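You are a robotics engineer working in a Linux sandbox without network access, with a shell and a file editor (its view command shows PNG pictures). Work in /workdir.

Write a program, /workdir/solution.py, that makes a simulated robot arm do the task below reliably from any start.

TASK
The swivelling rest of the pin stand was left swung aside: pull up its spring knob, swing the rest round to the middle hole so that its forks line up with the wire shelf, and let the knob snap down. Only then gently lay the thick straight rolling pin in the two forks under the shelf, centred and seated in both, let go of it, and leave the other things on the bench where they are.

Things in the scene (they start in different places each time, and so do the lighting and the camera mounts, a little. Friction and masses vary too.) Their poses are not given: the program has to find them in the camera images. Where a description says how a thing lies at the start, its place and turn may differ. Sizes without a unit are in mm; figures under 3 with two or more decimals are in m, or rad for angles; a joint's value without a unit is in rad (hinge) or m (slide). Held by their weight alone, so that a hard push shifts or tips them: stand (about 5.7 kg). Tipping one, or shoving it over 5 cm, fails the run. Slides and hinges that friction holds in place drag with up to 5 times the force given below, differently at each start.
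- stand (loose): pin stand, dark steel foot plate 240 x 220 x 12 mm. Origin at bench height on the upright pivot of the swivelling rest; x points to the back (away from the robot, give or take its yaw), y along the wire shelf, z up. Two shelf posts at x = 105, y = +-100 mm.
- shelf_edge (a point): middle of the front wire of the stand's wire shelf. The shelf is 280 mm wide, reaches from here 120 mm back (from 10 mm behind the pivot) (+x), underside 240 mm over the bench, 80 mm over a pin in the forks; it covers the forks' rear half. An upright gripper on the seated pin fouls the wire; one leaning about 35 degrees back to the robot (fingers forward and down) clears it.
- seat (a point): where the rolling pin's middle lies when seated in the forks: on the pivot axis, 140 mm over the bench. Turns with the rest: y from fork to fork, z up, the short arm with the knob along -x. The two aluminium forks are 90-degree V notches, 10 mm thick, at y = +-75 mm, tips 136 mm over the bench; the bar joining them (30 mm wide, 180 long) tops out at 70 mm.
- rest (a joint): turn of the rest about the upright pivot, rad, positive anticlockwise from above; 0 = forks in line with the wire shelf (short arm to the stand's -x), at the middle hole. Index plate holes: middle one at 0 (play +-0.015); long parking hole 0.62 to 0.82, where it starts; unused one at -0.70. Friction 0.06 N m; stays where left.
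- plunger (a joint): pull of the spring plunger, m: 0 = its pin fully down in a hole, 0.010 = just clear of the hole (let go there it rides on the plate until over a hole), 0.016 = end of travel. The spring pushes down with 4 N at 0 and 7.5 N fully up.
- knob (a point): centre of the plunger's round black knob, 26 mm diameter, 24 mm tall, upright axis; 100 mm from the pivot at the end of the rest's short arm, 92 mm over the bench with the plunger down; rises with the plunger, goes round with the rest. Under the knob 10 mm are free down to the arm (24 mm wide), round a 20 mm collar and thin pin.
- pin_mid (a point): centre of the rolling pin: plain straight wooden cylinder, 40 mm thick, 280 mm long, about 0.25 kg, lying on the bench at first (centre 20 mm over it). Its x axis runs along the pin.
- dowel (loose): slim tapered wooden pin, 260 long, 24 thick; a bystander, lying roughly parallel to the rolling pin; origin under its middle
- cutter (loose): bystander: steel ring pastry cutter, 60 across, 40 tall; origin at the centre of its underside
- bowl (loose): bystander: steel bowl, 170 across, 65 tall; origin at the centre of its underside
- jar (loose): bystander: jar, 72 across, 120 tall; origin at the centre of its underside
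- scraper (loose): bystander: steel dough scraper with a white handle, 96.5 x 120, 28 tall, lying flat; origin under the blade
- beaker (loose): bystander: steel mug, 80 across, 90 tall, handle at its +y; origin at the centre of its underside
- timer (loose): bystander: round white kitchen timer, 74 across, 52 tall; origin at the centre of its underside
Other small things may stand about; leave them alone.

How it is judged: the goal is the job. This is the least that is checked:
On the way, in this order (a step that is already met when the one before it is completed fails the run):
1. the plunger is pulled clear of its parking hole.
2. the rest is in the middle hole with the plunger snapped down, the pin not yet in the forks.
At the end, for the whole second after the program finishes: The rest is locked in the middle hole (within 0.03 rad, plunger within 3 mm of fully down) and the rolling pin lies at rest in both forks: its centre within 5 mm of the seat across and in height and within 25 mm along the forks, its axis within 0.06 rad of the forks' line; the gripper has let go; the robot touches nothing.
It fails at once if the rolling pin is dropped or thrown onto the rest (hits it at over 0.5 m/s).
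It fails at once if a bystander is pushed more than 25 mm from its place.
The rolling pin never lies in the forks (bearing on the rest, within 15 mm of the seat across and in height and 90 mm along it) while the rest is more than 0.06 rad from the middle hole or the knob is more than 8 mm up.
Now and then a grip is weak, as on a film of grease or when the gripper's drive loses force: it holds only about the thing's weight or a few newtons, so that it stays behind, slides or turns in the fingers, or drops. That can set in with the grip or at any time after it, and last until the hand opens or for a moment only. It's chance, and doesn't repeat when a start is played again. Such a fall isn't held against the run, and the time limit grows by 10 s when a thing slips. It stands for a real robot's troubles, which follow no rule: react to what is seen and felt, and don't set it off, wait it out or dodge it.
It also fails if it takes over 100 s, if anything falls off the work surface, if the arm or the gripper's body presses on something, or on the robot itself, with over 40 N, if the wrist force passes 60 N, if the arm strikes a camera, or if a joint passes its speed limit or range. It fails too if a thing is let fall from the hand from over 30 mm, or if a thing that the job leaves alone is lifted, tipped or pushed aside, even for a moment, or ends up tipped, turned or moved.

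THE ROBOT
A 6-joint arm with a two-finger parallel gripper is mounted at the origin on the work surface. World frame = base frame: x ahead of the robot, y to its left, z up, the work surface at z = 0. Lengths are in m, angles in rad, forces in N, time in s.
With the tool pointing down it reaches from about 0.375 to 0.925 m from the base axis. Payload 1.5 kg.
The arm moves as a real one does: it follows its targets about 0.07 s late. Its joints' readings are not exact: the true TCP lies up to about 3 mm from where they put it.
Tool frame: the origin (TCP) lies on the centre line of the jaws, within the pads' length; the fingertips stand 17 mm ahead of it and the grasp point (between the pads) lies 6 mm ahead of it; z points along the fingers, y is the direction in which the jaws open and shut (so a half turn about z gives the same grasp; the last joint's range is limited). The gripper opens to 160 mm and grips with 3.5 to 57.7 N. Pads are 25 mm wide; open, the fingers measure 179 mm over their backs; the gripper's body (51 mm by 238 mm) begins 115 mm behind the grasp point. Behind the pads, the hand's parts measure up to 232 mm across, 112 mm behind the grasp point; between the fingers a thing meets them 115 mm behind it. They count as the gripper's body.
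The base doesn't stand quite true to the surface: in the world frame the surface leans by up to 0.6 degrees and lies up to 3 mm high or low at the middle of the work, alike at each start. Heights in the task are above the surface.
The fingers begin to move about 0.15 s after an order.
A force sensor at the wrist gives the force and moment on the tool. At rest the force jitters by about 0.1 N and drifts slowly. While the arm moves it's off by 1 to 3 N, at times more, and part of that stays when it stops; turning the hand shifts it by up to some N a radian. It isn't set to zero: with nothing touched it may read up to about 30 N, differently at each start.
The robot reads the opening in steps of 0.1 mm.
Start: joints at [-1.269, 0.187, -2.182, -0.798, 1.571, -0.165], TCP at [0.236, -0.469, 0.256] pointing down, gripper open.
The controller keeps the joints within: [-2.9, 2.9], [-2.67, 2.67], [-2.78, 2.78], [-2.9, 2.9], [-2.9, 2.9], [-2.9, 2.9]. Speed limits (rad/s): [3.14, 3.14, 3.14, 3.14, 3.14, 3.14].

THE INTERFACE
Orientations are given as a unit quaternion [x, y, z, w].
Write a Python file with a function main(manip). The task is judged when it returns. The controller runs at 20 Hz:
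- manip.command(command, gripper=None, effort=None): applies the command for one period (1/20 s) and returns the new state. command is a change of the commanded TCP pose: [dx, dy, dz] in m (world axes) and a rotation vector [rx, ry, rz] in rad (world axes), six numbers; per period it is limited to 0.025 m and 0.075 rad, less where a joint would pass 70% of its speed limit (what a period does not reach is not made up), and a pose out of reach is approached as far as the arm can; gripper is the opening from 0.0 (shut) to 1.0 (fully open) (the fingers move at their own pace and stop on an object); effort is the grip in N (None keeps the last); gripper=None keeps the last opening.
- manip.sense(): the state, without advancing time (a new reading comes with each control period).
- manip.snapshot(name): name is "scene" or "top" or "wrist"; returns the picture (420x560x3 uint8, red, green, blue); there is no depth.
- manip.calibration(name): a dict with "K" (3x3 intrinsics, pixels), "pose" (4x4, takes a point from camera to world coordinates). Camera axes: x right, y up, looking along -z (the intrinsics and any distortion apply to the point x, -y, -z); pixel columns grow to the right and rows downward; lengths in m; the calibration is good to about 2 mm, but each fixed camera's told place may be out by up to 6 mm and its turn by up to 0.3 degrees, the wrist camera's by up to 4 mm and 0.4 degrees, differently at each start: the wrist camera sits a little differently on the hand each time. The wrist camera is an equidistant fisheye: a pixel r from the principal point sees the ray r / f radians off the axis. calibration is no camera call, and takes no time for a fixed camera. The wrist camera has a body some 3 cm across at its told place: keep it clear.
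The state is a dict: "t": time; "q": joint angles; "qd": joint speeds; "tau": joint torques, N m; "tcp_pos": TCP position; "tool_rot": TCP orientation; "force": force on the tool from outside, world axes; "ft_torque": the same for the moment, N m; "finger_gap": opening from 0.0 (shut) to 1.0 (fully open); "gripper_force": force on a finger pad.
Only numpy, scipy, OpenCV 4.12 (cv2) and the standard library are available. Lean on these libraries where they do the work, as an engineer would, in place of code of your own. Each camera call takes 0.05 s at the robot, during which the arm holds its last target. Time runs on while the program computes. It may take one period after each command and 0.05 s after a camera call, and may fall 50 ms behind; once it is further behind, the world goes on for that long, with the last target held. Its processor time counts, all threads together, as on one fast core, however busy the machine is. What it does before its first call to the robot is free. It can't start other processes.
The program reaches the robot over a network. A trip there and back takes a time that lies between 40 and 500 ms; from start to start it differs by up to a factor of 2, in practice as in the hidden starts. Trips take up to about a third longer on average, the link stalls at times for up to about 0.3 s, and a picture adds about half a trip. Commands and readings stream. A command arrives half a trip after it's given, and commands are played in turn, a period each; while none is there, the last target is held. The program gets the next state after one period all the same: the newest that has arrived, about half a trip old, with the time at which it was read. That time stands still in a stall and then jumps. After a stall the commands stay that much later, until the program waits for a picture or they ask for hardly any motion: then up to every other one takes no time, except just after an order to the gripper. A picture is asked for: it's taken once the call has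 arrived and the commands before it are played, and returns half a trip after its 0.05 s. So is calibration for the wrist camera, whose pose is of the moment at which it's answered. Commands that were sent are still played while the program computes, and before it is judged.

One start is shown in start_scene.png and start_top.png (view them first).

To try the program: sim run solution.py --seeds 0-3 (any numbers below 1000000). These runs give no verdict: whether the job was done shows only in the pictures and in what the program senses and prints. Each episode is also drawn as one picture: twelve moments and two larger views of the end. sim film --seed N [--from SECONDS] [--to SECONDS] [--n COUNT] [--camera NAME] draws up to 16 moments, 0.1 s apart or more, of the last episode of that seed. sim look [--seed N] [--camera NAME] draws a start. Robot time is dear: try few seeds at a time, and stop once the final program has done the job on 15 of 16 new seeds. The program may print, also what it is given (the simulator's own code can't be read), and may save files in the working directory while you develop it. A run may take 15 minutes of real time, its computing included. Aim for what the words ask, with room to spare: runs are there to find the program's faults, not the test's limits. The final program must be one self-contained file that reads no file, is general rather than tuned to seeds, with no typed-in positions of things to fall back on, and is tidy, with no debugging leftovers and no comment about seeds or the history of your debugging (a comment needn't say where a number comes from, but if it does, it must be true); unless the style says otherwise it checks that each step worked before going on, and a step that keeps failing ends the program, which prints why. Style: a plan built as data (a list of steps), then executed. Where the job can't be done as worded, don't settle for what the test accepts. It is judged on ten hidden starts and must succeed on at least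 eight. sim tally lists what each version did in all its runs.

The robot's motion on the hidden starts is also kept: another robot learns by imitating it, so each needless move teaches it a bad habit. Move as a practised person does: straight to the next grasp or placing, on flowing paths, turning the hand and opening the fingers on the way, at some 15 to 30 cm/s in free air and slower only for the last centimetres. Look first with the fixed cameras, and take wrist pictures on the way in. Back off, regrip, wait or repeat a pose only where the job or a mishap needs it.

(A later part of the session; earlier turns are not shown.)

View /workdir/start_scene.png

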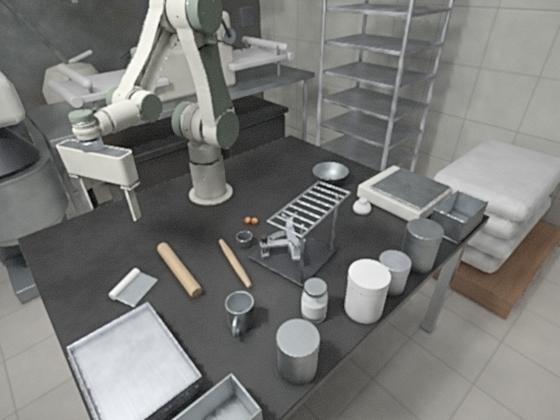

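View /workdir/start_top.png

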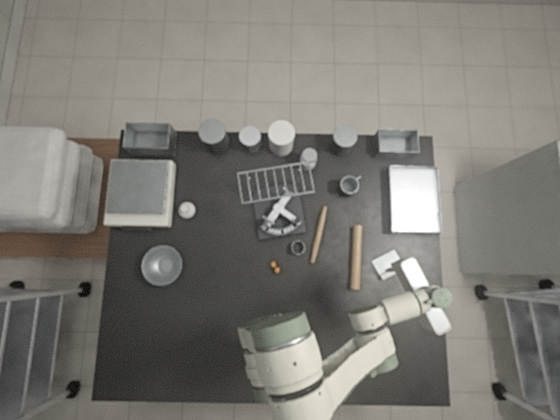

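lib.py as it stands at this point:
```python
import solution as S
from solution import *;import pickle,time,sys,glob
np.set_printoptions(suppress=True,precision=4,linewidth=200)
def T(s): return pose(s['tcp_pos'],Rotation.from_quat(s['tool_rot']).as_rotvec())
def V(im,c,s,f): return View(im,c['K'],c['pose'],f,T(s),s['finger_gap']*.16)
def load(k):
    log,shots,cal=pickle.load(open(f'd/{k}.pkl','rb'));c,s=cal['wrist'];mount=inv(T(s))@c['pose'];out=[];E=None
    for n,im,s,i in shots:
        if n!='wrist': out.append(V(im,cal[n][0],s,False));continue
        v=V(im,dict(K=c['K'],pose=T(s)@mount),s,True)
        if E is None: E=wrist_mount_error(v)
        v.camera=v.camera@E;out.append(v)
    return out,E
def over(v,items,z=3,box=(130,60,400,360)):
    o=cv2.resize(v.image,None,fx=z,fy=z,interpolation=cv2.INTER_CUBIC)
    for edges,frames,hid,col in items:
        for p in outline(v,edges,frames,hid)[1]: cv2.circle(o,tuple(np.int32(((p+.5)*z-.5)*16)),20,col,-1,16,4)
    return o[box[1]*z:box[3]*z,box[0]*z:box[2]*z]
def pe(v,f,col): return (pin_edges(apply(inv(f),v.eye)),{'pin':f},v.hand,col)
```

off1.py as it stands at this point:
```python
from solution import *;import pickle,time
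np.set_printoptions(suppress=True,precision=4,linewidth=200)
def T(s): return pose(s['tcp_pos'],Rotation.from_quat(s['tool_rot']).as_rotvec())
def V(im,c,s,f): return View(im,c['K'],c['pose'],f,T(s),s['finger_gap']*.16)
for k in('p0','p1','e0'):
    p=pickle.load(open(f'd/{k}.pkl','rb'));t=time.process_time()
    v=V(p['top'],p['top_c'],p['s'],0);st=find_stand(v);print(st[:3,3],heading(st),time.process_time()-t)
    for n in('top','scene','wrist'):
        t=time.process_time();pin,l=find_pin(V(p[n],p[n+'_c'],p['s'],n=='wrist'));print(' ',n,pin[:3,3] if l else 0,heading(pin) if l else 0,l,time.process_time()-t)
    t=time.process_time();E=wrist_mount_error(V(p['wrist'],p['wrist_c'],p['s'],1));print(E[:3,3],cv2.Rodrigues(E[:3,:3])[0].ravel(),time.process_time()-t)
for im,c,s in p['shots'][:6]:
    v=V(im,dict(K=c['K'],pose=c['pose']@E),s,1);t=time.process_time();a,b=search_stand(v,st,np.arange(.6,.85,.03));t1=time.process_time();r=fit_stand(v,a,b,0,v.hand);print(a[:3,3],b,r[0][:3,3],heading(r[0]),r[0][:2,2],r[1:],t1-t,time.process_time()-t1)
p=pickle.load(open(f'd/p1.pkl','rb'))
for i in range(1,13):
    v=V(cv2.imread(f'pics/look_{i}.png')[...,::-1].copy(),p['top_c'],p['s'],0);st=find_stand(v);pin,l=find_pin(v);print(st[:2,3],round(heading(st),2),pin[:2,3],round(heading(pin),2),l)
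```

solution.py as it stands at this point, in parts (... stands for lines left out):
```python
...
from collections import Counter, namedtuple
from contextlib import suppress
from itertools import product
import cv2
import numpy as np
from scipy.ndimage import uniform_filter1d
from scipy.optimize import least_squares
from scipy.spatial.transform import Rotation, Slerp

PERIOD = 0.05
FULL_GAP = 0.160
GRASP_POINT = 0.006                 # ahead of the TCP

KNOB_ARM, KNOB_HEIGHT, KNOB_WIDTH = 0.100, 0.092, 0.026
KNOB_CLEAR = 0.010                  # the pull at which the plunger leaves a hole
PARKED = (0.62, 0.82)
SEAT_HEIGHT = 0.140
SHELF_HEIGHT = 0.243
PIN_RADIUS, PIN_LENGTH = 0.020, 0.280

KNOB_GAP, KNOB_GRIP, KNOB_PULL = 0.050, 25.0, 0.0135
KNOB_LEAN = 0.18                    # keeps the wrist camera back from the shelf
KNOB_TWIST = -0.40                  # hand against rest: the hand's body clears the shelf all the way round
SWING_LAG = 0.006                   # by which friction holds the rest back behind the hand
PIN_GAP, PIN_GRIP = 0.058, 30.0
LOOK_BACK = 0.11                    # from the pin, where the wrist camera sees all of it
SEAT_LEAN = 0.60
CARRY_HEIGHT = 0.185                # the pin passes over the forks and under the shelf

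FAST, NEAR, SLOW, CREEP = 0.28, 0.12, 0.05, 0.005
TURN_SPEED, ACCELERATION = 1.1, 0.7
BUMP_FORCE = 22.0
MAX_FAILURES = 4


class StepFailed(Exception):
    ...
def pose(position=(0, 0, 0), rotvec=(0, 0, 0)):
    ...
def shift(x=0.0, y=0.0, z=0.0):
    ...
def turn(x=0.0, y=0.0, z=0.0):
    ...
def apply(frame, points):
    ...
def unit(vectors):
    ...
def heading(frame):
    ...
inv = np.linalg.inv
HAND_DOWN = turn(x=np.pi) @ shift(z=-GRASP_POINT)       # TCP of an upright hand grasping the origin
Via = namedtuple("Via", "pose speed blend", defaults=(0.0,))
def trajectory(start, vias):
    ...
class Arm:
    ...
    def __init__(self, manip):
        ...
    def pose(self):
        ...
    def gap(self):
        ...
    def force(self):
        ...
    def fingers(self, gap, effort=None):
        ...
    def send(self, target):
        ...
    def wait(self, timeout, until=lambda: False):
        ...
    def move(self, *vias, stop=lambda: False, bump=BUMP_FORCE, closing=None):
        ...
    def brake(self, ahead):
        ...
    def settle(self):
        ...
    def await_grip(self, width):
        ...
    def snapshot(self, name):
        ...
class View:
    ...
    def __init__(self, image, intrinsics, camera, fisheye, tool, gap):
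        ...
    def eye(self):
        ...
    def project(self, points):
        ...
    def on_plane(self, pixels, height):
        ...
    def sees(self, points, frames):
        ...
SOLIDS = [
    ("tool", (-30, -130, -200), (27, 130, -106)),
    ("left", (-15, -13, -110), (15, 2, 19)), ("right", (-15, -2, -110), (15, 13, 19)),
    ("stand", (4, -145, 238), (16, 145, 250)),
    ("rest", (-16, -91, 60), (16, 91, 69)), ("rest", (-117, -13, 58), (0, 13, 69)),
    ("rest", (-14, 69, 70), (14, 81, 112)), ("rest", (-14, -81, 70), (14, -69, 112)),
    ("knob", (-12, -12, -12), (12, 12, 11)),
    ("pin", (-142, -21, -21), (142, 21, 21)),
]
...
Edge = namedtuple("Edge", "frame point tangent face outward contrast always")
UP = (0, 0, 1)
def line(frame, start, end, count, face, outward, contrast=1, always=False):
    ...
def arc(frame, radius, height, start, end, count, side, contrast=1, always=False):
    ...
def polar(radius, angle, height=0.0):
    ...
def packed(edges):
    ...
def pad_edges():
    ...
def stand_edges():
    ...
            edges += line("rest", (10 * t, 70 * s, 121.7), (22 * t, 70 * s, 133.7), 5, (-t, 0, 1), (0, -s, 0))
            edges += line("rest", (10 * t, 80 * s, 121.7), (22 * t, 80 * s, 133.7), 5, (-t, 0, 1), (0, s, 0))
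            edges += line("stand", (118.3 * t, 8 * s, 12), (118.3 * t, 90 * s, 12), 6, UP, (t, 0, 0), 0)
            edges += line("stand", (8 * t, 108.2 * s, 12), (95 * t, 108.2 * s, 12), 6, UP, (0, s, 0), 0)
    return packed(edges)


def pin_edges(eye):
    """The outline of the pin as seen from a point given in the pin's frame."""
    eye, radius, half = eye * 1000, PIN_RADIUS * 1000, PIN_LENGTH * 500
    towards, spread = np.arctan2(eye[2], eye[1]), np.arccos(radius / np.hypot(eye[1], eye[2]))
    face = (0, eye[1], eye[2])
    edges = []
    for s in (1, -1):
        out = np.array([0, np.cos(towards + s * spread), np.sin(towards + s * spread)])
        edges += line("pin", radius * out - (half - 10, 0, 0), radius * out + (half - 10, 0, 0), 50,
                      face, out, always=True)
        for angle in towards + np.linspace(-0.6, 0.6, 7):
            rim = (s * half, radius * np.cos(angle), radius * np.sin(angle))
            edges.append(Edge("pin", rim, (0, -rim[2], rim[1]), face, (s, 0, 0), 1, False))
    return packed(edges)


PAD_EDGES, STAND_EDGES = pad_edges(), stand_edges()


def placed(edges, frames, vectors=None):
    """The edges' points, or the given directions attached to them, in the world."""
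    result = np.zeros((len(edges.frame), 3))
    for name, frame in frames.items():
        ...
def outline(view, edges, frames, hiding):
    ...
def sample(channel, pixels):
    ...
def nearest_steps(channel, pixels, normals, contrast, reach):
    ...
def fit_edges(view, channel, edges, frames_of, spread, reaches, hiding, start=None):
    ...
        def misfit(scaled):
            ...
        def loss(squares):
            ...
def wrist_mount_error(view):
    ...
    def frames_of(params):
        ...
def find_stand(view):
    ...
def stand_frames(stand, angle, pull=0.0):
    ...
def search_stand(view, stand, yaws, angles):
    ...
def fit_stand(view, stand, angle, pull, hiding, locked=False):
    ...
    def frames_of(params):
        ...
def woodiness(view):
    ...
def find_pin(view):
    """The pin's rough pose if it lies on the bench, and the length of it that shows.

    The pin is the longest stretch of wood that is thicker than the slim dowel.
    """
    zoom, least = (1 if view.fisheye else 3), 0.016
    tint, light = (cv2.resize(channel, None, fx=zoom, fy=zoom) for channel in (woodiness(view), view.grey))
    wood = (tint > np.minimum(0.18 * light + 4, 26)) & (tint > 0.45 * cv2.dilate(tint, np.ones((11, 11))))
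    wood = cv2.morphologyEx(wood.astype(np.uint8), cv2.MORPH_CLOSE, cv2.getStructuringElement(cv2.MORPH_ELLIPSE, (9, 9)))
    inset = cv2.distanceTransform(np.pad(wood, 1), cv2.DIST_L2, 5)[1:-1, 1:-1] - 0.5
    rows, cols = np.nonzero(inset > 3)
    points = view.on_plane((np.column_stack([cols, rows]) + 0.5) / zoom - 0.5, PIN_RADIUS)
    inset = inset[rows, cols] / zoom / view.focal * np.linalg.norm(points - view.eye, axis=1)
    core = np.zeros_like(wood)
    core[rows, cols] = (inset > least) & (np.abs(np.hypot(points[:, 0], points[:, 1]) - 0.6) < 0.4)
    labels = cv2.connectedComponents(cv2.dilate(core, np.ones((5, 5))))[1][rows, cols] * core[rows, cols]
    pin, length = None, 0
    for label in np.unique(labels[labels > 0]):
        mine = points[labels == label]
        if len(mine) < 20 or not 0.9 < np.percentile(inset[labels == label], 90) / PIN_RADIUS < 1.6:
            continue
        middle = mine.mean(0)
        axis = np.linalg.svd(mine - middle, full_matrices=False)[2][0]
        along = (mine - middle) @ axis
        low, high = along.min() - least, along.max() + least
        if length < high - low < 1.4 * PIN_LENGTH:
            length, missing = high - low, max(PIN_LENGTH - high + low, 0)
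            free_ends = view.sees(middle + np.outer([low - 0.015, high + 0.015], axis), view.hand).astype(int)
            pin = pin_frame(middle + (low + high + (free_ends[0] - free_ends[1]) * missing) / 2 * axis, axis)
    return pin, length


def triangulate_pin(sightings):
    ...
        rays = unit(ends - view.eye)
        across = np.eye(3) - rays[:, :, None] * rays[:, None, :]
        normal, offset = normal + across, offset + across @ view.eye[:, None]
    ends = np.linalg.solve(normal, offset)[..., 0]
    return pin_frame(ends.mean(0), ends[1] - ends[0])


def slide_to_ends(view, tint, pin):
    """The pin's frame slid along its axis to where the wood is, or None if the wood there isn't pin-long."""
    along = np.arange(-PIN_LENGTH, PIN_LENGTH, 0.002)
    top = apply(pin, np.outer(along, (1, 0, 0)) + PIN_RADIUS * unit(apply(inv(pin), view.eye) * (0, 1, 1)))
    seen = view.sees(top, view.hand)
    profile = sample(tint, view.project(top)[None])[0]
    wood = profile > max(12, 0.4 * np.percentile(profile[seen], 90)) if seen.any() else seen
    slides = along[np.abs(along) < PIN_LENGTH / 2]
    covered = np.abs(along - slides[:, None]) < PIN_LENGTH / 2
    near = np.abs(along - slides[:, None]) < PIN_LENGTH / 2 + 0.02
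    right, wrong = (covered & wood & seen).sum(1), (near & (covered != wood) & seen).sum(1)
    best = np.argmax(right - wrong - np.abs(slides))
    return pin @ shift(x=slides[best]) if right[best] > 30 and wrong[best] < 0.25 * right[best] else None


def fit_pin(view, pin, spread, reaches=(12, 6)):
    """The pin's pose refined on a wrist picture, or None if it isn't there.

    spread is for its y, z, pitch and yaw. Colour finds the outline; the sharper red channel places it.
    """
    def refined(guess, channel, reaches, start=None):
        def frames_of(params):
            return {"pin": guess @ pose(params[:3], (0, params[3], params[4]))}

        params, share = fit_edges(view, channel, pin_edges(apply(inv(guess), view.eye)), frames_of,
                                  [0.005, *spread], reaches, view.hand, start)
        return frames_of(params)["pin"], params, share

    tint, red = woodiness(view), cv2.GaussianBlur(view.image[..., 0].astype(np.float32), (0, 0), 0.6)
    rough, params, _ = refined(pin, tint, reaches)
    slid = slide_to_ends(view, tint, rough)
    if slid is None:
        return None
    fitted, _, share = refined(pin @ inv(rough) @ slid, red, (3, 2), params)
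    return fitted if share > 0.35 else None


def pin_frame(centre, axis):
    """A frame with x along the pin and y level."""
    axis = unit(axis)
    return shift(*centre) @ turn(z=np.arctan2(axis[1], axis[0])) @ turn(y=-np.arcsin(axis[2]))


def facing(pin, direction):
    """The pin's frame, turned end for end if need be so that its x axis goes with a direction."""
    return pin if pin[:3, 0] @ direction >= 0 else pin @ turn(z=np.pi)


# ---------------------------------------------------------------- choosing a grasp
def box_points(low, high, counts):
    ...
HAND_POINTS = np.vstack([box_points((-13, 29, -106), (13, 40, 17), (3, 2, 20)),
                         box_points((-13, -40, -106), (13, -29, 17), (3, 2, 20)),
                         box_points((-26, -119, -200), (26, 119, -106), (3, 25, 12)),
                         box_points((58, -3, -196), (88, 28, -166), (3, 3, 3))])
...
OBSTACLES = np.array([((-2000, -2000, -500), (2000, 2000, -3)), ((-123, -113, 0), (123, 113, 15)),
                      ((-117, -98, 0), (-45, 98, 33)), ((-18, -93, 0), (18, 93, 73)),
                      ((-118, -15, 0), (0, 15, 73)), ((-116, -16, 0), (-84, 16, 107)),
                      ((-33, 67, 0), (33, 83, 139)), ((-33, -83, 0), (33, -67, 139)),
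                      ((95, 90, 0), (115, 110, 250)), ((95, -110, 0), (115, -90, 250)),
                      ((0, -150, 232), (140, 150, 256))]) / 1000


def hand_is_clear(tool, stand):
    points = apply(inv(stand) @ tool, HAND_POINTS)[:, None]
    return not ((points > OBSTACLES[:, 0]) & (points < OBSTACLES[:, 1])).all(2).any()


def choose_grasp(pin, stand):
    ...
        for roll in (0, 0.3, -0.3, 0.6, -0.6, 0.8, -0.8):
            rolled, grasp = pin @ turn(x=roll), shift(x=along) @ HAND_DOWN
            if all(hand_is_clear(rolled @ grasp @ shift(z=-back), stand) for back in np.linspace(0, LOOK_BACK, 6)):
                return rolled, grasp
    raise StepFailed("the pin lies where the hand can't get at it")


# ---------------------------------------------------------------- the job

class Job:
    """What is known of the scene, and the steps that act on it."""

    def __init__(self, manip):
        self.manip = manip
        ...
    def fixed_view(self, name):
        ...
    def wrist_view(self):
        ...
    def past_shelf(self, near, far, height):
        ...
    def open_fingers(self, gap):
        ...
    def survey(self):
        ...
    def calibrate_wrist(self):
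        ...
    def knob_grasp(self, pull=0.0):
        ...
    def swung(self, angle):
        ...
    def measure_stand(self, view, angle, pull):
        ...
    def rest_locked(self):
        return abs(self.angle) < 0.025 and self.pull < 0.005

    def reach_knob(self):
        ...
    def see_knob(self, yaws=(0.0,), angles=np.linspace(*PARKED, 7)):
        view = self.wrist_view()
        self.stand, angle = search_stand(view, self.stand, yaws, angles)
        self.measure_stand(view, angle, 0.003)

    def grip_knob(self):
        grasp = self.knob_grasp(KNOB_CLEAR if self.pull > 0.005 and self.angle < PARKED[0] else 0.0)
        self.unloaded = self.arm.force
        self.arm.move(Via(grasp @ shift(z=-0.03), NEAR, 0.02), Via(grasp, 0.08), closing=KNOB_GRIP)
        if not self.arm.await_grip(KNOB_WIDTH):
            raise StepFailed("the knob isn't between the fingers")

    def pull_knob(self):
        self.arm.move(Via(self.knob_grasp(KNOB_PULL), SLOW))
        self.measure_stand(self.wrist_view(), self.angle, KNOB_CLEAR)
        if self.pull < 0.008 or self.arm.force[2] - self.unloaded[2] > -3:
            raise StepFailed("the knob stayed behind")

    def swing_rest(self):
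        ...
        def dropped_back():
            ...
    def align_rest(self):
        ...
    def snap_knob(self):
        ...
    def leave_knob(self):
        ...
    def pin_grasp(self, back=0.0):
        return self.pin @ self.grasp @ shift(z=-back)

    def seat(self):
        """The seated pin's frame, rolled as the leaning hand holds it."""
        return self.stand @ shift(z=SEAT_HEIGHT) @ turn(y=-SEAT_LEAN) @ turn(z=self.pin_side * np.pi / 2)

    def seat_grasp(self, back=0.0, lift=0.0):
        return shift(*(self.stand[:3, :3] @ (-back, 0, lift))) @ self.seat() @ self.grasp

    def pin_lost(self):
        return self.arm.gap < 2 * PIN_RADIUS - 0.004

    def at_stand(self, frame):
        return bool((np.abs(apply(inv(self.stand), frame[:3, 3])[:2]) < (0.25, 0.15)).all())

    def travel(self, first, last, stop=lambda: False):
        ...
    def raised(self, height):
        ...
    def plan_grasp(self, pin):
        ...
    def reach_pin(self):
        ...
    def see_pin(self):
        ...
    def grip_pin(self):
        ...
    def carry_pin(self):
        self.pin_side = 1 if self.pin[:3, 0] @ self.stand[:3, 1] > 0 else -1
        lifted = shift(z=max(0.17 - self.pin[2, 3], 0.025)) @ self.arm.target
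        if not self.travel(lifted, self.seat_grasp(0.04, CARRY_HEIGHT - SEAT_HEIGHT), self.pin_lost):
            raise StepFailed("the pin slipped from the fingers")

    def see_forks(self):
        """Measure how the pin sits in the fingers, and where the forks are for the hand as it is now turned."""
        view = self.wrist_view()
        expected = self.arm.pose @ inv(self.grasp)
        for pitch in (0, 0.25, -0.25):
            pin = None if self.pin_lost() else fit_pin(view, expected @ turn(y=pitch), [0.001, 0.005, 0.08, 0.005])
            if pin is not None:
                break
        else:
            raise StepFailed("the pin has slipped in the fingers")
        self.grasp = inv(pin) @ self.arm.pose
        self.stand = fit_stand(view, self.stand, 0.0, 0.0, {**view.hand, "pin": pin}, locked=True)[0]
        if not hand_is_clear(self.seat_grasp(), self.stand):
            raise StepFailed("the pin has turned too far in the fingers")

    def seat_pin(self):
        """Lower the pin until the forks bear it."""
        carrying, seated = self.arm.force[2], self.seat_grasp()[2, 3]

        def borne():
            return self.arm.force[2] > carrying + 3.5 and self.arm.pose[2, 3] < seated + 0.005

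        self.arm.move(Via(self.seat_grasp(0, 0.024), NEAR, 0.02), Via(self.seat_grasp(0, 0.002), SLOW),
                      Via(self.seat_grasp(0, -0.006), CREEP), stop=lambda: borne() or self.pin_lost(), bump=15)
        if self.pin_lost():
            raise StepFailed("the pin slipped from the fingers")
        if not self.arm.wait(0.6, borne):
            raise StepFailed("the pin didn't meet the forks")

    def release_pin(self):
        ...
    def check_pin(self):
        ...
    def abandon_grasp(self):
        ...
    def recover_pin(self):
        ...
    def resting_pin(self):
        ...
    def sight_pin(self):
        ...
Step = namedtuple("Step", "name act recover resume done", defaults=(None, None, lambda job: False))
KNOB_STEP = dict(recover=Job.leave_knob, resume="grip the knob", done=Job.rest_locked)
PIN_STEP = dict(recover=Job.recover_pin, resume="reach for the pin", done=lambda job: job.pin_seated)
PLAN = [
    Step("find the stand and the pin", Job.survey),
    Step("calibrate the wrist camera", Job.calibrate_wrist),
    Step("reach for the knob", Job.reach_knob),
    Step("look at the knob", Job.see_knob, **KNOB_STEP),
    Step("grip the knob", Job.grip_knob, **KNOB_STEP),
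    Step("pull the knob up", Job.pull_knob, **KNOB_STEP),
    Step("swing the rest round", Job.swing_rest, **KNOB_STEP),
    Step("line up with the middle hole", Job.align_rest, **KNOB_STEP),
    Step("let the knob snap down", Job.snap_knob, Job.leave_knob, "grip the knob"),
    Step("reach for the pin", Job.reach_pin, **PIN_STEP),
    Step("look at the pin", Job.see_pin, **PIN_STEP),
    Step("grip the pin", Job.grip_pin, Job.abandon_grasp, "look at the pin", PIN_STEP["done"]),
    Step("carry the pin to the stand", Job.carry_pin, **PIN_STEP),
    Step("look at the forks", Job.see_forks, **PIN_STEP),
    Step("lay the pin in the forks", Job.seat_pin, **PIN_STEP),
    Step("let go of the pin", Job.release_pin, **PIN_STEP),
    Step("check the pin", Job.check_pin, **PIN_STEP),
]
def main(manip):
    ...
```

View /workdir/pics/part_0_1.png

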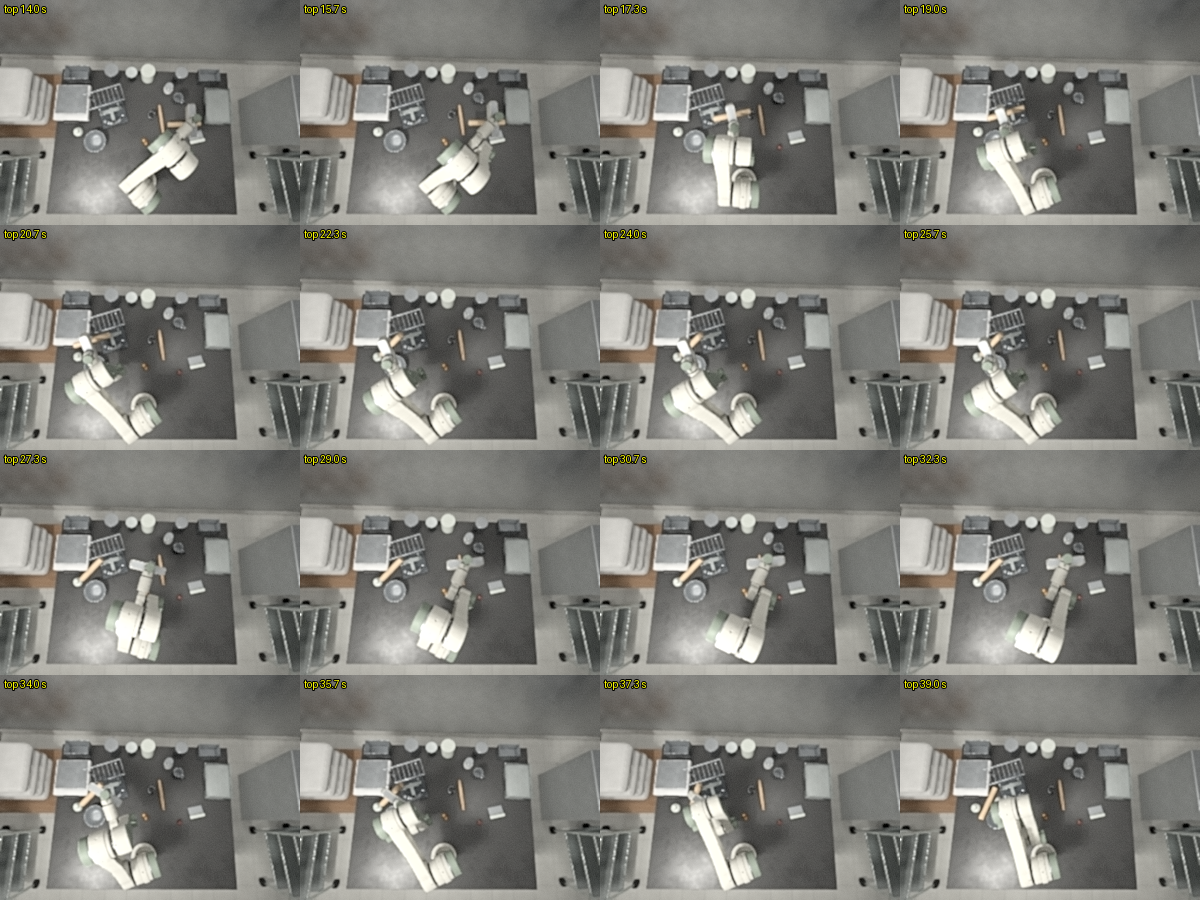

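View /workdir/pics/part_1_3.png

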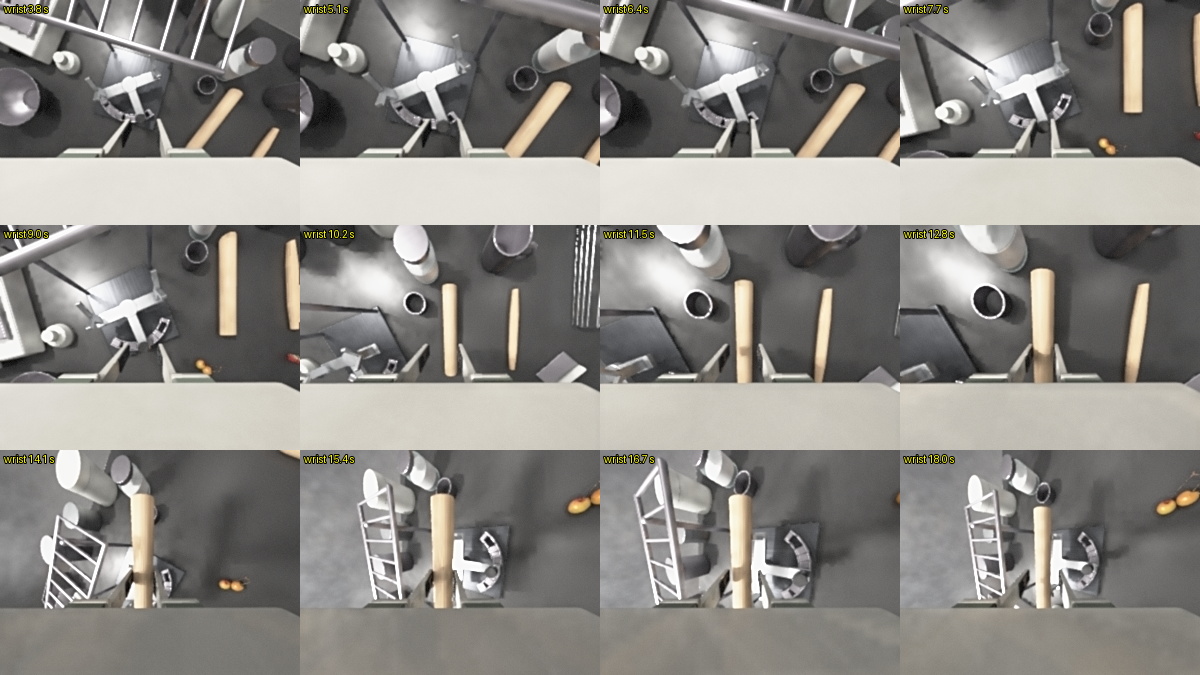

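```bash
cd /workdir; sim film --seed 3 --from 63.5 --to 65.65 --n 8 --camera scene; python3 - <<'E'
import re
s=open('solution.py').read().replace("        if len(mine) < 20 or not","        if len(mine)>20: print('    ',mine.mean(0)[:2],len(mine),np.ptp(mine[:,:2],axis=0),np.percentile(inset[labels==label],[90,100])*1e3)\n        if len(mine) < 20 or not").replace("0.016\n","0.010\n")
open('dbg.py','w').write(s)
from lib import *;import dbg
for k in('r96913','r67472','r89189'):
    vs,E=load(k)
    for i,v in enumerate(vs):
        if not v.fisheye or i==1: print(k,i);dbg.find_pin(v)
for k in('p0','p1'):
    p=pickle.load(open(f'd/{k}.pkl','rb'));print(k);dbg.find_pin(V(p['scene'],p['scene_c'],p['s'],0))
for i in (5,6,7,11):
    print(i);dbg.find_pin(V(cv2.imread(f'pics/look_{i}.png')[...,::-1].copy(),p['top_c'],p['s'],0))
E
```

View /workdir/pics/part_2_3.png

```text
picture: /workdir/pics/part_2_3.png
r96913 0
     [ 0.5398 -0.3468] 2125 [0.2355 0.0309] [19.4818 21.1499]
     [ 0.4227 -0.1982] 3964 [0.2397 0.1564] [24.6131 26.8374]
     [0.393  0.8281] 8157 [0.1527 0.1924] [56.2393 66.2926]
     [0.3502 0.1065] 1677 [0.0649 0.0714] [32.9373 41.9443]
     [ 0.312  -0.0031] 295 [0.0421 0.0329] [16.3266 17.8081]
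r96913 1
     [ 0.5432 -0.3498] 294 [0.2063 0.012 ] [12.3564 12.9602]
     [ 0.5003 -0.2407] 658 [0.0892 0.0651] [18.717  20.2838]
     [ 0.3481 -0.1566] 452 [0.077  0.0527] [17.54  18.641]
r67472 0
     [ 0.5655 -0.3492] 4543 [0.2053 0.2271] [26.8181 29.2287]
     [ 0.5056 -0.1638] 2481 [0.2442 0.0619] [20.3863 22.405 ]
     [0.3871 0.8314] 8374 [0.1499 0.193 ] [59.9056 69.5681]
     [0.3537 0.1081] 1830 [0.0701 0.0752] [33.7794 43.5818]
     [ 0.3156 -0.0025] 350 [0.0447 0.0381] [17.0362 19.1035]
     [ 0.2713 -0.2902] 109 [0.0142 0.0202] [15.4783 17.2868]
r67472 1
     [ 0.5647 -0.3533] 1769 [0.1954 0.2105] [18.0964 20.9652]
     [ 0.5437 -0.1643] 63 [0.098 0.021] [11.7572 12.7035]
r67472 8
     [0.3548 0.1024] 992 [0.0641 0.0656] [25.159  29.4608]
     [ 0.3136 -0.0024] 250 [0.0421 0.0284] [15.3959 16.4942]
     [ 0.266  -0.2914] 158 [0.0307 0.0191] [15.1838 16.8363]
     [ 0.5096 -0.1655] 1466 [0.2301 0.0476] [14.7384 16.2181]
     [ 0.5658 -0.3555] 6667 [0.2078 0.218 ] [23.4184 25.8208]
r67472 9
     [0.355  0.1022] 977 [0.0632 0.0648] [25.0932 29.7488]
     [ 0.3127 -0.0022] 263 [0.0439 0.0285] [15.4664 16.8246]
     [ 0.2669 -0.2918] 149 [0.0306 0.019 ] [14.6011 16.8323]
     [ 0.5101 -0.1654] 1556 [0.2312 0.0476] [15.0309 16.4003]
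     [ 0.5659 -0.3555] 6736 [0.2084 0.2177] [23.5671 25.9207]
r89189 0
     [0.3992 0.8273] 10005 [0.2846 0.193 ] [59.239  71.3819]
     [ 0.4983 -0.1334] 1938 [0.236 0.044] [18.8125 21.2168]
     [ 0.4606 -0.3301] 4102 [0.0445 0.2778] [25.6376 28.7938]
     [0.3091 0.0043] 318 [0.0443 0.0354] [16.9937 17.9069]
     [ 0.2672 -0.2815] 128 [0.0157 0.0233] [15.2261 16.4146]
r89189 1
     [ 0.4659 -0.3582] 2049 [0.0351 0.244 ] [19.5246 20.9937]
     [ 0.5474 -0.1403] 60 [0.0762 0.0147] [11.7998 12.098 ]
p0
     [ 0.3252 -0.012 ] 86 [0.0314 0.0203] [11.9981 13.0676]
     [ 0.2822 -0.297 ] 79 [0.0199 0.0138] [13.4951 14.5874]
     [ 0.4472 -0.161 ] 112 [0.061  0.0155] [12.1758 12.7043]
     [ 0.5366 -0.147 ] 94 [0.0893 0.013 ] [10.8697 11.2171]
     [ 0.4735 -0.3524] 4599 [0.0409 0.2682] [19.8017 22.1266]
p1
     [0.3566 0.1014] 577 [0.0458 0.0546] [20.9561 23.9827]
     [ 0.3098 -0.0041] 206 [0.0372 0.0271] [14.7704 16.4109]
     [ 0.4244 -0.2011] 3227 [0.2557 0.1548] [21.7012 24.3887]
     [ 0.5429 -0.3507] 1108 [0.2263 0.0167] [13.8385 14.7923]
5
     [ 0.5229 -0.1861] 1780 [0.2215 0.0971] [17.99   19.5145]
     [0.3869 0.8377] 9389 [0.2798 0.1838] [62.3467 74.9374]
     [ 0.3709 -0.4339] 4283 [0.2285 0.1801] [26.841  30.1015]
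     [0.3303 0.1179] 1857 [0.069  0.0741] [33.8714 43.7552]
     [0.2923 0.0065] 422 [0.0478 0.0373] [17.8128 19.6209]
6
     [ 0.5647 -0.3066] 4205 [0.2673 0.1282] [26.2071 28.8236]
     [0.4009 0.8078] 9967 [0.3216 0.2213] [56.169  68.5374]
     [ 0.472  -0.1762] 1924 [0.234  0.0603] [18.9039 20.7597]
     [0.345  0.0883] 1729 [0.0662 0.0714] [33.2072 43.4511]
     [ 0.3061 -0.0218] 309 [0.0435 0.0342] [16.3819 17.8072]
     [ 0.2556 -0.3118] 67 [0.013  0.0147] [14.3285 15.4286]
7
     [0.9943 0.0596] 246 [0.0089 0.1054] [15.7936 15.8123]
     [ 0.9905 -0.1139] 135 [0.0082 0.0735] [15.6429 15.7894]
     [0.4144 0.8167] 9555 [0.2887 0.2005] [58.3891 69.6863]
     [ 0.5008 -0.3365] 2270 [0.2289 0.0382] [20.814  22.5489]
     [ 0.394  -0.2289] 4489 [0.2642 0.1046] [26.8989 29.3347]
     [0.3534 0.1017] 1799 [0.0708 0.0729] [33.5317 43.1341]
     [ 0.3154 -0.0075] 357 [0.0437 0.0358] [17.636  19.3246]
11
     [ 0.523  -0.3836] 3731 [0.2615 0.0959] [24.6904 27.8298]
     [0.4124 0.8203] 8475 [0.2678 0.1945] [57.1458 68.0227]
     [ 0.4582 -0.2082] 1533 [0.2142 0.103 ] [16.7941 18.5841]
     [ 0.3244 -0.0144] 321 [0.0437 0.0358] [16.6161 18.1309]
```

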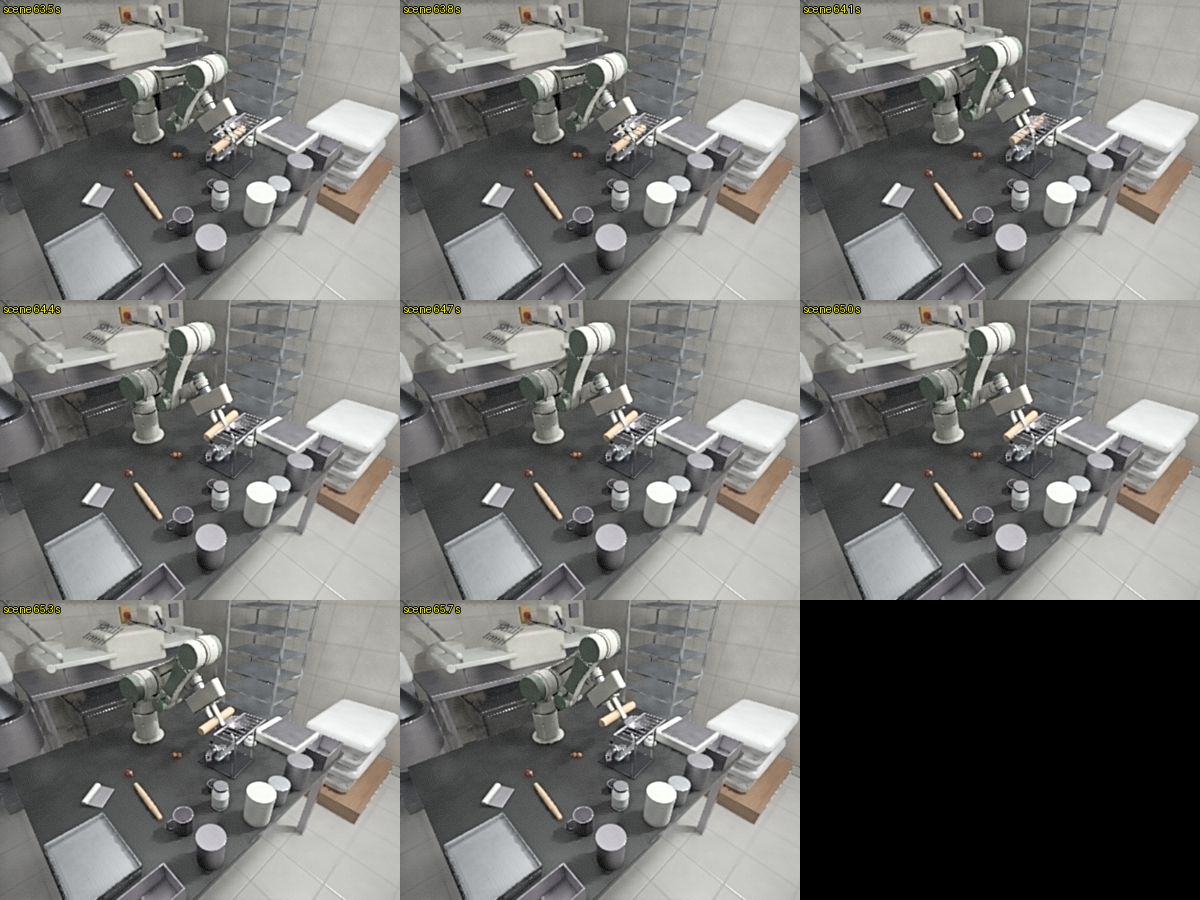

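```bash
cd /workdir; python3 - <<'E'
s=open('solution.py').read()
def rep(a,b):
    global s
    assert s.count(a)==1,(s.count(a),a);s=s.replace(a,b)
def between(a,b,new):
    global s
    i=s.index(a);j=s.index(b,i);s=s[:i]+new+s[j:]
between('def pin_edges(eye):','PAD_EDGES, STAND','''def pin_edges(eye):
    """The outline of the pin as seen from a point given in the pin's frame."""
    eye, radius, half = eye * 1000, PIN_RADIUS * 1000, PIN_LENGTH * 500
    towards, spread = np.arctan2(eye[2], eye[1]), np.arccos(radius / np.hypot(eye[1], eye[2]))
    face = (0, eye[1], eye[2])
    edges = []
    for side, s in (("one side", 1), ("other side", -1)):
        out = np.array([0, np.cos(towards + s * spread), np.sin(towards + s * spread)])
        edges += line(side, radius * out - (half - 10, 0, 0), radius * out + (half - 10, 0, 0), 40,
                      face, out, always=True)
        for angle in towards + np.linspace(-0.7, 0.7, 12):
            rim = (s * half, radius * np.cos(angle), radius * np.sin(angle))
            edges.append(Edge("pin", rim, (0, -rim[2], rim[1]), face, (s, 0, 0), 1, False))
    return packed(edges)


''')
rep("(tint > 0.45 * cv2.dilate(tint, np.ones((11, 11))))","(tint > 0.5 * cv2.dilate(tint, np.ones((9 * zoom,) * 2)))")
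between('def slide_to_ends(','def pin_frame(','''def slide_to_ends(view, tint, pin):
    """The pin's frame slid along its axis to where the wood is, or None if the wood there isn't pin-long."""
    along = np.arange(-PIN_LENGTH, PIN_LENGTH, 0.002)
    towards = unit(apply(inv(pin), view.eye) * (0, 1, 1))
    stripes = [PIN_RADIUS * apply(turn(x=roll), towards) for roll in (0, -0.6, -0.3, 0.3, 0.6)]
    points = apply(pin, np.outer(along, (1, 0, 0)) + np.array(stripes)[:, None])
    seen = view.sees(points[0], view.hand)
    wood = sample(tint, view.project(points)).max(0) > 20
    slides = along[np.abs(along) < 0.3 * PIN_LENGTH]
    covered = np.abs(along - slides[:, None]) < PIN_LENGTH / 2
    near = np.abs(along - slides[:, None]) < PIN_LENGTH / 2 + 0.02
    right, wrong = (covered & wood & seen).sum(1), (near & (covered != wood) & seen).sum(1)
    best = np.argmax(right - wrong - np.abs(slides))
    return pin @ shift(x=slides[best]) if right[best] > 30 and wrong[best] < 0.25 * right[best] else None


def fit_pin(view, pin, spread, reaches=(12, 6)):
    """The pin's pose refined on a wrist picture, or None if it isn't there.

    spread is for its y, z, pitch and yaw. Colour finds the outline; the sharper red channel places it.
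    Shading eats into the pin's sides, so its apparent width is fitted too.
    """
    def refined(guess, channel, reaches, start=None):
        eye = apply(inv(guess), view.eye)
        sideways = unit(np.cross((1, 0, 0), eye))

        def frames_of(params):
            frame, wider = guess @ pose(params[:3], (0, params[3], params[4])), params[5] * sideways
            return {"pin": frame, "one side": frame @ shift(*wider), "other side": frame @ shift(*-wider)}

        params, share = fit_edges(view, channel, pin_edges(eye), frames_of, [0.005, *spread, 0.0005],
                                  reaches, view.hand, start)
        return frames_of(params)["pin"], params, share

    tint, red = woodiness(view), cv2.GaussianBlur(view.image[..., 0].astype(np.float32), (0, 0), 0.6)
    rough, params, _ = refined(pin, tint, reaches)
    slid = slide_to_ends(view, tint, rough)
    if slid is None:
        return None
    fitted, _, share = refined(pin @ inv(rough) @ slid, red, (5, 2), params)
    return fitted if share > 0.35 else None


''')
between('def hand_is_clear(','# ---------------------------------------------------------------- the job','''def arm_has_room(tool):
    """Whether the arm can hold the hand so without folding onto itself or overreaching."""
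    wrist = tool[:3, 3] - HAND_LENGTH * tool[:3, 2]
    radius = np.sqrt(max(wrist[:2] @ wrist[:2] - SHOULDER_OFFSET ** 2, 0))
    bearing = np.arctan2(wrist[1], wrist[0]) - np.arctan2(SHOULDER_OFFSET, radius)
    lean = np.arctan2(tool[:2, 2] @ (np.cos(bearing), np.sin(bearing)), -tool[2, 2])
    return 0.165 < radius - WRIST_LENGTH * np.cos(lean) < 0.72


def hand_is_clear(tool, stand):
    points = apply(inv(stand) @ tool, HAND_POINTS)[:, None]
    return arm_has_room(tool) and not ((points > OBSTACLES[:, 0]) & (points < OBSTACLES[:, 1])).all(2).any()


def approach(pin, grasp, back):
    """The hand on its way to a grasp; it stands more upright the further back it is."""
    roll = np.arctan2(pin[2, 1], pin[2, 2])
    return pin @ turn(x=-0.6 * roll * max(back / LOOK_BACK - 0.4, 0)) @ grasp @ shift(z=-back)


def choose_grasp(pin, stand):
    """The pin's frame rolled to suit the hand, and the grasp in that frame: as central and upright as is clear."""
    for along, roll in product((0, 0.025, -0.025, 0.045, -0.045), (0, 0.3, -0.3, 0.6, -0.6, 0.8, -0.8)):
        rolled, grasp = pin @ turn(x=roll), shift(x=along) @ HAND_DOWN
        if all(hand_is_clear(approach(rolled, grasp, back), stand) for back in np.linspace(0, LOOK_BACK, 6)):
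            return rolled, grasp
    raise StepFailed("the pin lies where the hand can't get at it")


''')
rep("GRASP_POINT = 0.006                 # ahead of the TCP\n","GRASP_POINT = 0.006                 # ahead of the TCP\nHAND_LENGTH, WRIST_LENGTH, SHOULDER_OFFSET = 0.258, 0.2065, 0.0863\n")
rep("SEAT_LEAN = 0.60\n","SEAT_LEAN = 0.60\nSEAT_SLOPE = 0.47                   # from upright: the pin's way in, between the fingers' line and the forks' mouth\n")
rep("return self.pin @ self.grasp @ shift(z=-back)","return approach(self.pin, self.grasp, back)")
between("    def seat_grasp(","    def pin_lost",'''    def seat_grasp(self, back=0.0):
        """The hand that holds the pin at the seat, or some way back along its way in."""
        return shift(*(self.stand @ turn(y=-SEAT_SLOPE))[:3, 2] * back) @ self.seat() @ self.grasp

''')
rep("self.seat_grasp(0.04, CARRY_HEIGHT - SEAT_HEIGHT)","self.seat_grasp(0.052)")
rep("self.knob_grasp(KNOB_CLEAR if self.pull > 0.005 and self.angle < PARKED[0] else 0.0)","self.knob_grasp(0.0 if self.angle > PARKED[0] - 0.03 else KNOB_CLEAR)")
rep("if self.pull < 0.008 or self.arm.force[2] - self.unloaded[2] > -3:","if self.unloaded[2] - self.arm.force[2] < 5.5:")
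rep("self.pull < 0.005\n","self.pull < 0.006\n")
rep("self.measure_stand(view, angle, 0.003)","self.measure_stand(view, angle, 0.0)")
rep("        self.grasp = inv(pin) @ self.arm.pose\n","        print('   measured', (inv(self.arm.pose) @ pin)[:3, 3] * 1e3, (inv(self.arm.pose) @ pin)[2, 0])\n")
between("        carrying, seated =","        if self.pin_lost():\n            raise StepFailed(\"the pin slipped from the fingers\")\n        if not self.arm.wait",'''        carrying, seated = self.arm.force[2], self.seat_grasp()[2, 3]

        def borne():
            return self.arm.force[2] > carrying + 3.5 and self.arm.pose[2, 3] < seated + 0.008

        self.arm.move(Via(self.seat_grasp(0.02), NEAR), Via(self.seat_grasp(0.005), SLOW),
                      Via(self.seat_grasp(-0.008), CREEP), stop=lambda: borne() or self.pin_lost(), bump=25)
''')
open('solution.py','w').write(s)
E
cat > mk.sh <<'E'
cat solution.py rec.py $1 > run.py
E
echo "MAX_FAILURES=1" > one.py; sh mk.sh one.py
python3 - <<'E'
s=open('solution.py').read().replace("        if len(mine) < 20 or not","        if len(mine)>20 and np.ptp(mine[:,:2],axis=0).max()>.07: print('    ',mine.mean(0)[:2],len(mine),np.ptp(mine[:,:2],axis=0),np.percentile(inset[labels==label],[90,100])*1e3)\n        if len(mine) < 20 or not").replace("0.016\n","0.010\n")
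open('dbg.py','w').write(s)
from lib import *;import dbg
for k in('r96913','r67472','r89189'):
    vs,E=load(k)
    for i,v in enumerate(vs):
        if not v.fisheye or i==6: print(k,i);dbg.find_pin(v)
for k in('p0','p1'):
    p=pickle.load(open(f'd/{k}.pkl','rb'));print(k);dbg.find_pin(V(p['scene'],p['scene_c'],p['s'],0))
for i in (5,7):
    print(i);dbg.find_pin(V(cv2.imread(f'pics/look_{i}.png')[...,::-1].copy(),p['top_c'],p['s'],0))
for k,ii in(('r96913',(6,7)),('r67472',(6,7,10,11)),('r89189',(6,7))):
    vs,E=load(k)
    for i,j in zip(ii[::2],ii[1::2]):
        f=fit_pin(vs[i],find_pin(vs[i])[0],[.005,.004,.02,.03]);print(k,f[:3,3],f[2,0])
        v=vs[j];f=fit_pin(v,v.hand['tool']@inv(HAND_DOWN),[0.001, 0.005, 0.08, 0.005]);f=inv(v.hand['tool'])@f;print('    ',f[:3,3],f[2,0])
E
```

```text
r96913 0
     [ 0.5395 -0.3462] 1267 [0.2355 0.0226] [15.3623 16.4709]
     [ 0.4214 -0.1967] 2775 [0.235  0.1473] [20.499  21.9194]
     [0.3926 0.8283] 8115 [0.1466 0.1924] [56.2788 66.2926]
r96913 6
     [ 0.5162 -0.3413] 361 [0.1045 0.0075] [11.3963 11.9418]
     [ 0.4431 -0.2084] 5160 [0.2454 0.1463] [19.0396 20.8203]
r67472 0
     [ 0.5662 -0.349 ] 3087 [0.1915 0.2135] [21.9927 24.1117]
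     [ 0.5059 -0.1635] 1243 [0.2382 0.0484] [15.4963 16.7483]
     [0.3892 0.8303] 8045 [0.1468 0.1906] [57.8134 67.9658]
r67472 6
     [ 0.5696 -0.3556] 5703 [0.1945 0.2113] [19.3493 20.7733]
r67472 8
     [ 0.5068 -0.1646] 712 [0.22   0.0427] [12.5204 13.4913]
     [ 0.5638 -0.3537] 5147 [0.2013 0.2158] [20.4474 22.4228]
r67472 9
     [ 0.5072 -0.1645] 776 [0.2219 0.0429] [12.7973 13.559 ]
     [ 0.5638 -0.3536] 5204 [0.2013 0.2158] [20.5561 22.4467]
r89189 0
     [0.3989 0.8281] 9860 [0.2834 0.1909] [58.9904 71.0724]
     [ 0.497  -0.1332] 1108 [0.236 0.038] [15.3602 16.4159]
     [ 0.4606 -0.3305] 2951 [0.0357 0.2703] [21.8066 24.1245]
r89189 6
     [ 0.5027 -0.15  ] 2169 [0.1995 0.0359] [15.3    16.8174]
     [ 0.466  -0.3203] 6258 [0.0354 0.2762] [20.1518 22.8532]
p0
     [ 0.5405 -0.1459] 54 [0.0893 0.0126] [10.4127 10.6643]
     [ 0.4709 -0.3471] 3812 [0.0348 0.2656] [17.9522 19.704 ]
p1
     [ 0.4252 -0.1991] 2635 [0.255  0.1533] [19.4894 21.5198]
     [ 0.5379 -0.3486] 562 [0.2075 0.0138] [12.2626 12.8377]
5
     [ 0.5182 -0.1848] 1240 [0.22   0.0925] [15.5813 16.1222]
     [0.3869 0.8389] 9238 [0.2798 0.1809] [62.0878 74.1515]
     [ 0.3695 -0.4342] 3167 [0.2241 0.1785] [22.4116 24.6479]
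7
     [0.9943 0.0596] 246 [0.0089 0.1054] [15.7936 15.8123]
     [ 0.9905 -0.1139] 135 [0.0082 0.0735] [15.6429 15.7894]
     [0.4144 0.817 ] 9525 [0.2887 0.1999] [58.3788 69.6863]
     [ 0.5019 -0.3376] 1176 [0.2258 0.0269] [15.7106 16.3554]
     [ 0.3924 -0.2295] 2750 [0.2551 0.0912] [20.4872 22.0181]
r96913 [ 0.4227 -0.1972  0.0197] 0.005633633435079179
     [-0.0014 -0.0003  0.0087] -0.024035855166359543
r67472 [ 0.5624 -0.3481  0.0203] 0.0023501540264418146
     [-0.0017  0.0003  0.0081] 0.027305557535445314
r67472 [ 0.5616 -0.3474  0.0203] -0.003651389403493663
     [-0.0009  0.0003  0.0078] 0.03803396501130703
r89189 [ 0.4638 -0.2887  0.0204] -0.003848868143663636
     [-0.0439 -0.0003  0.0075] -0.058532072712623597
```

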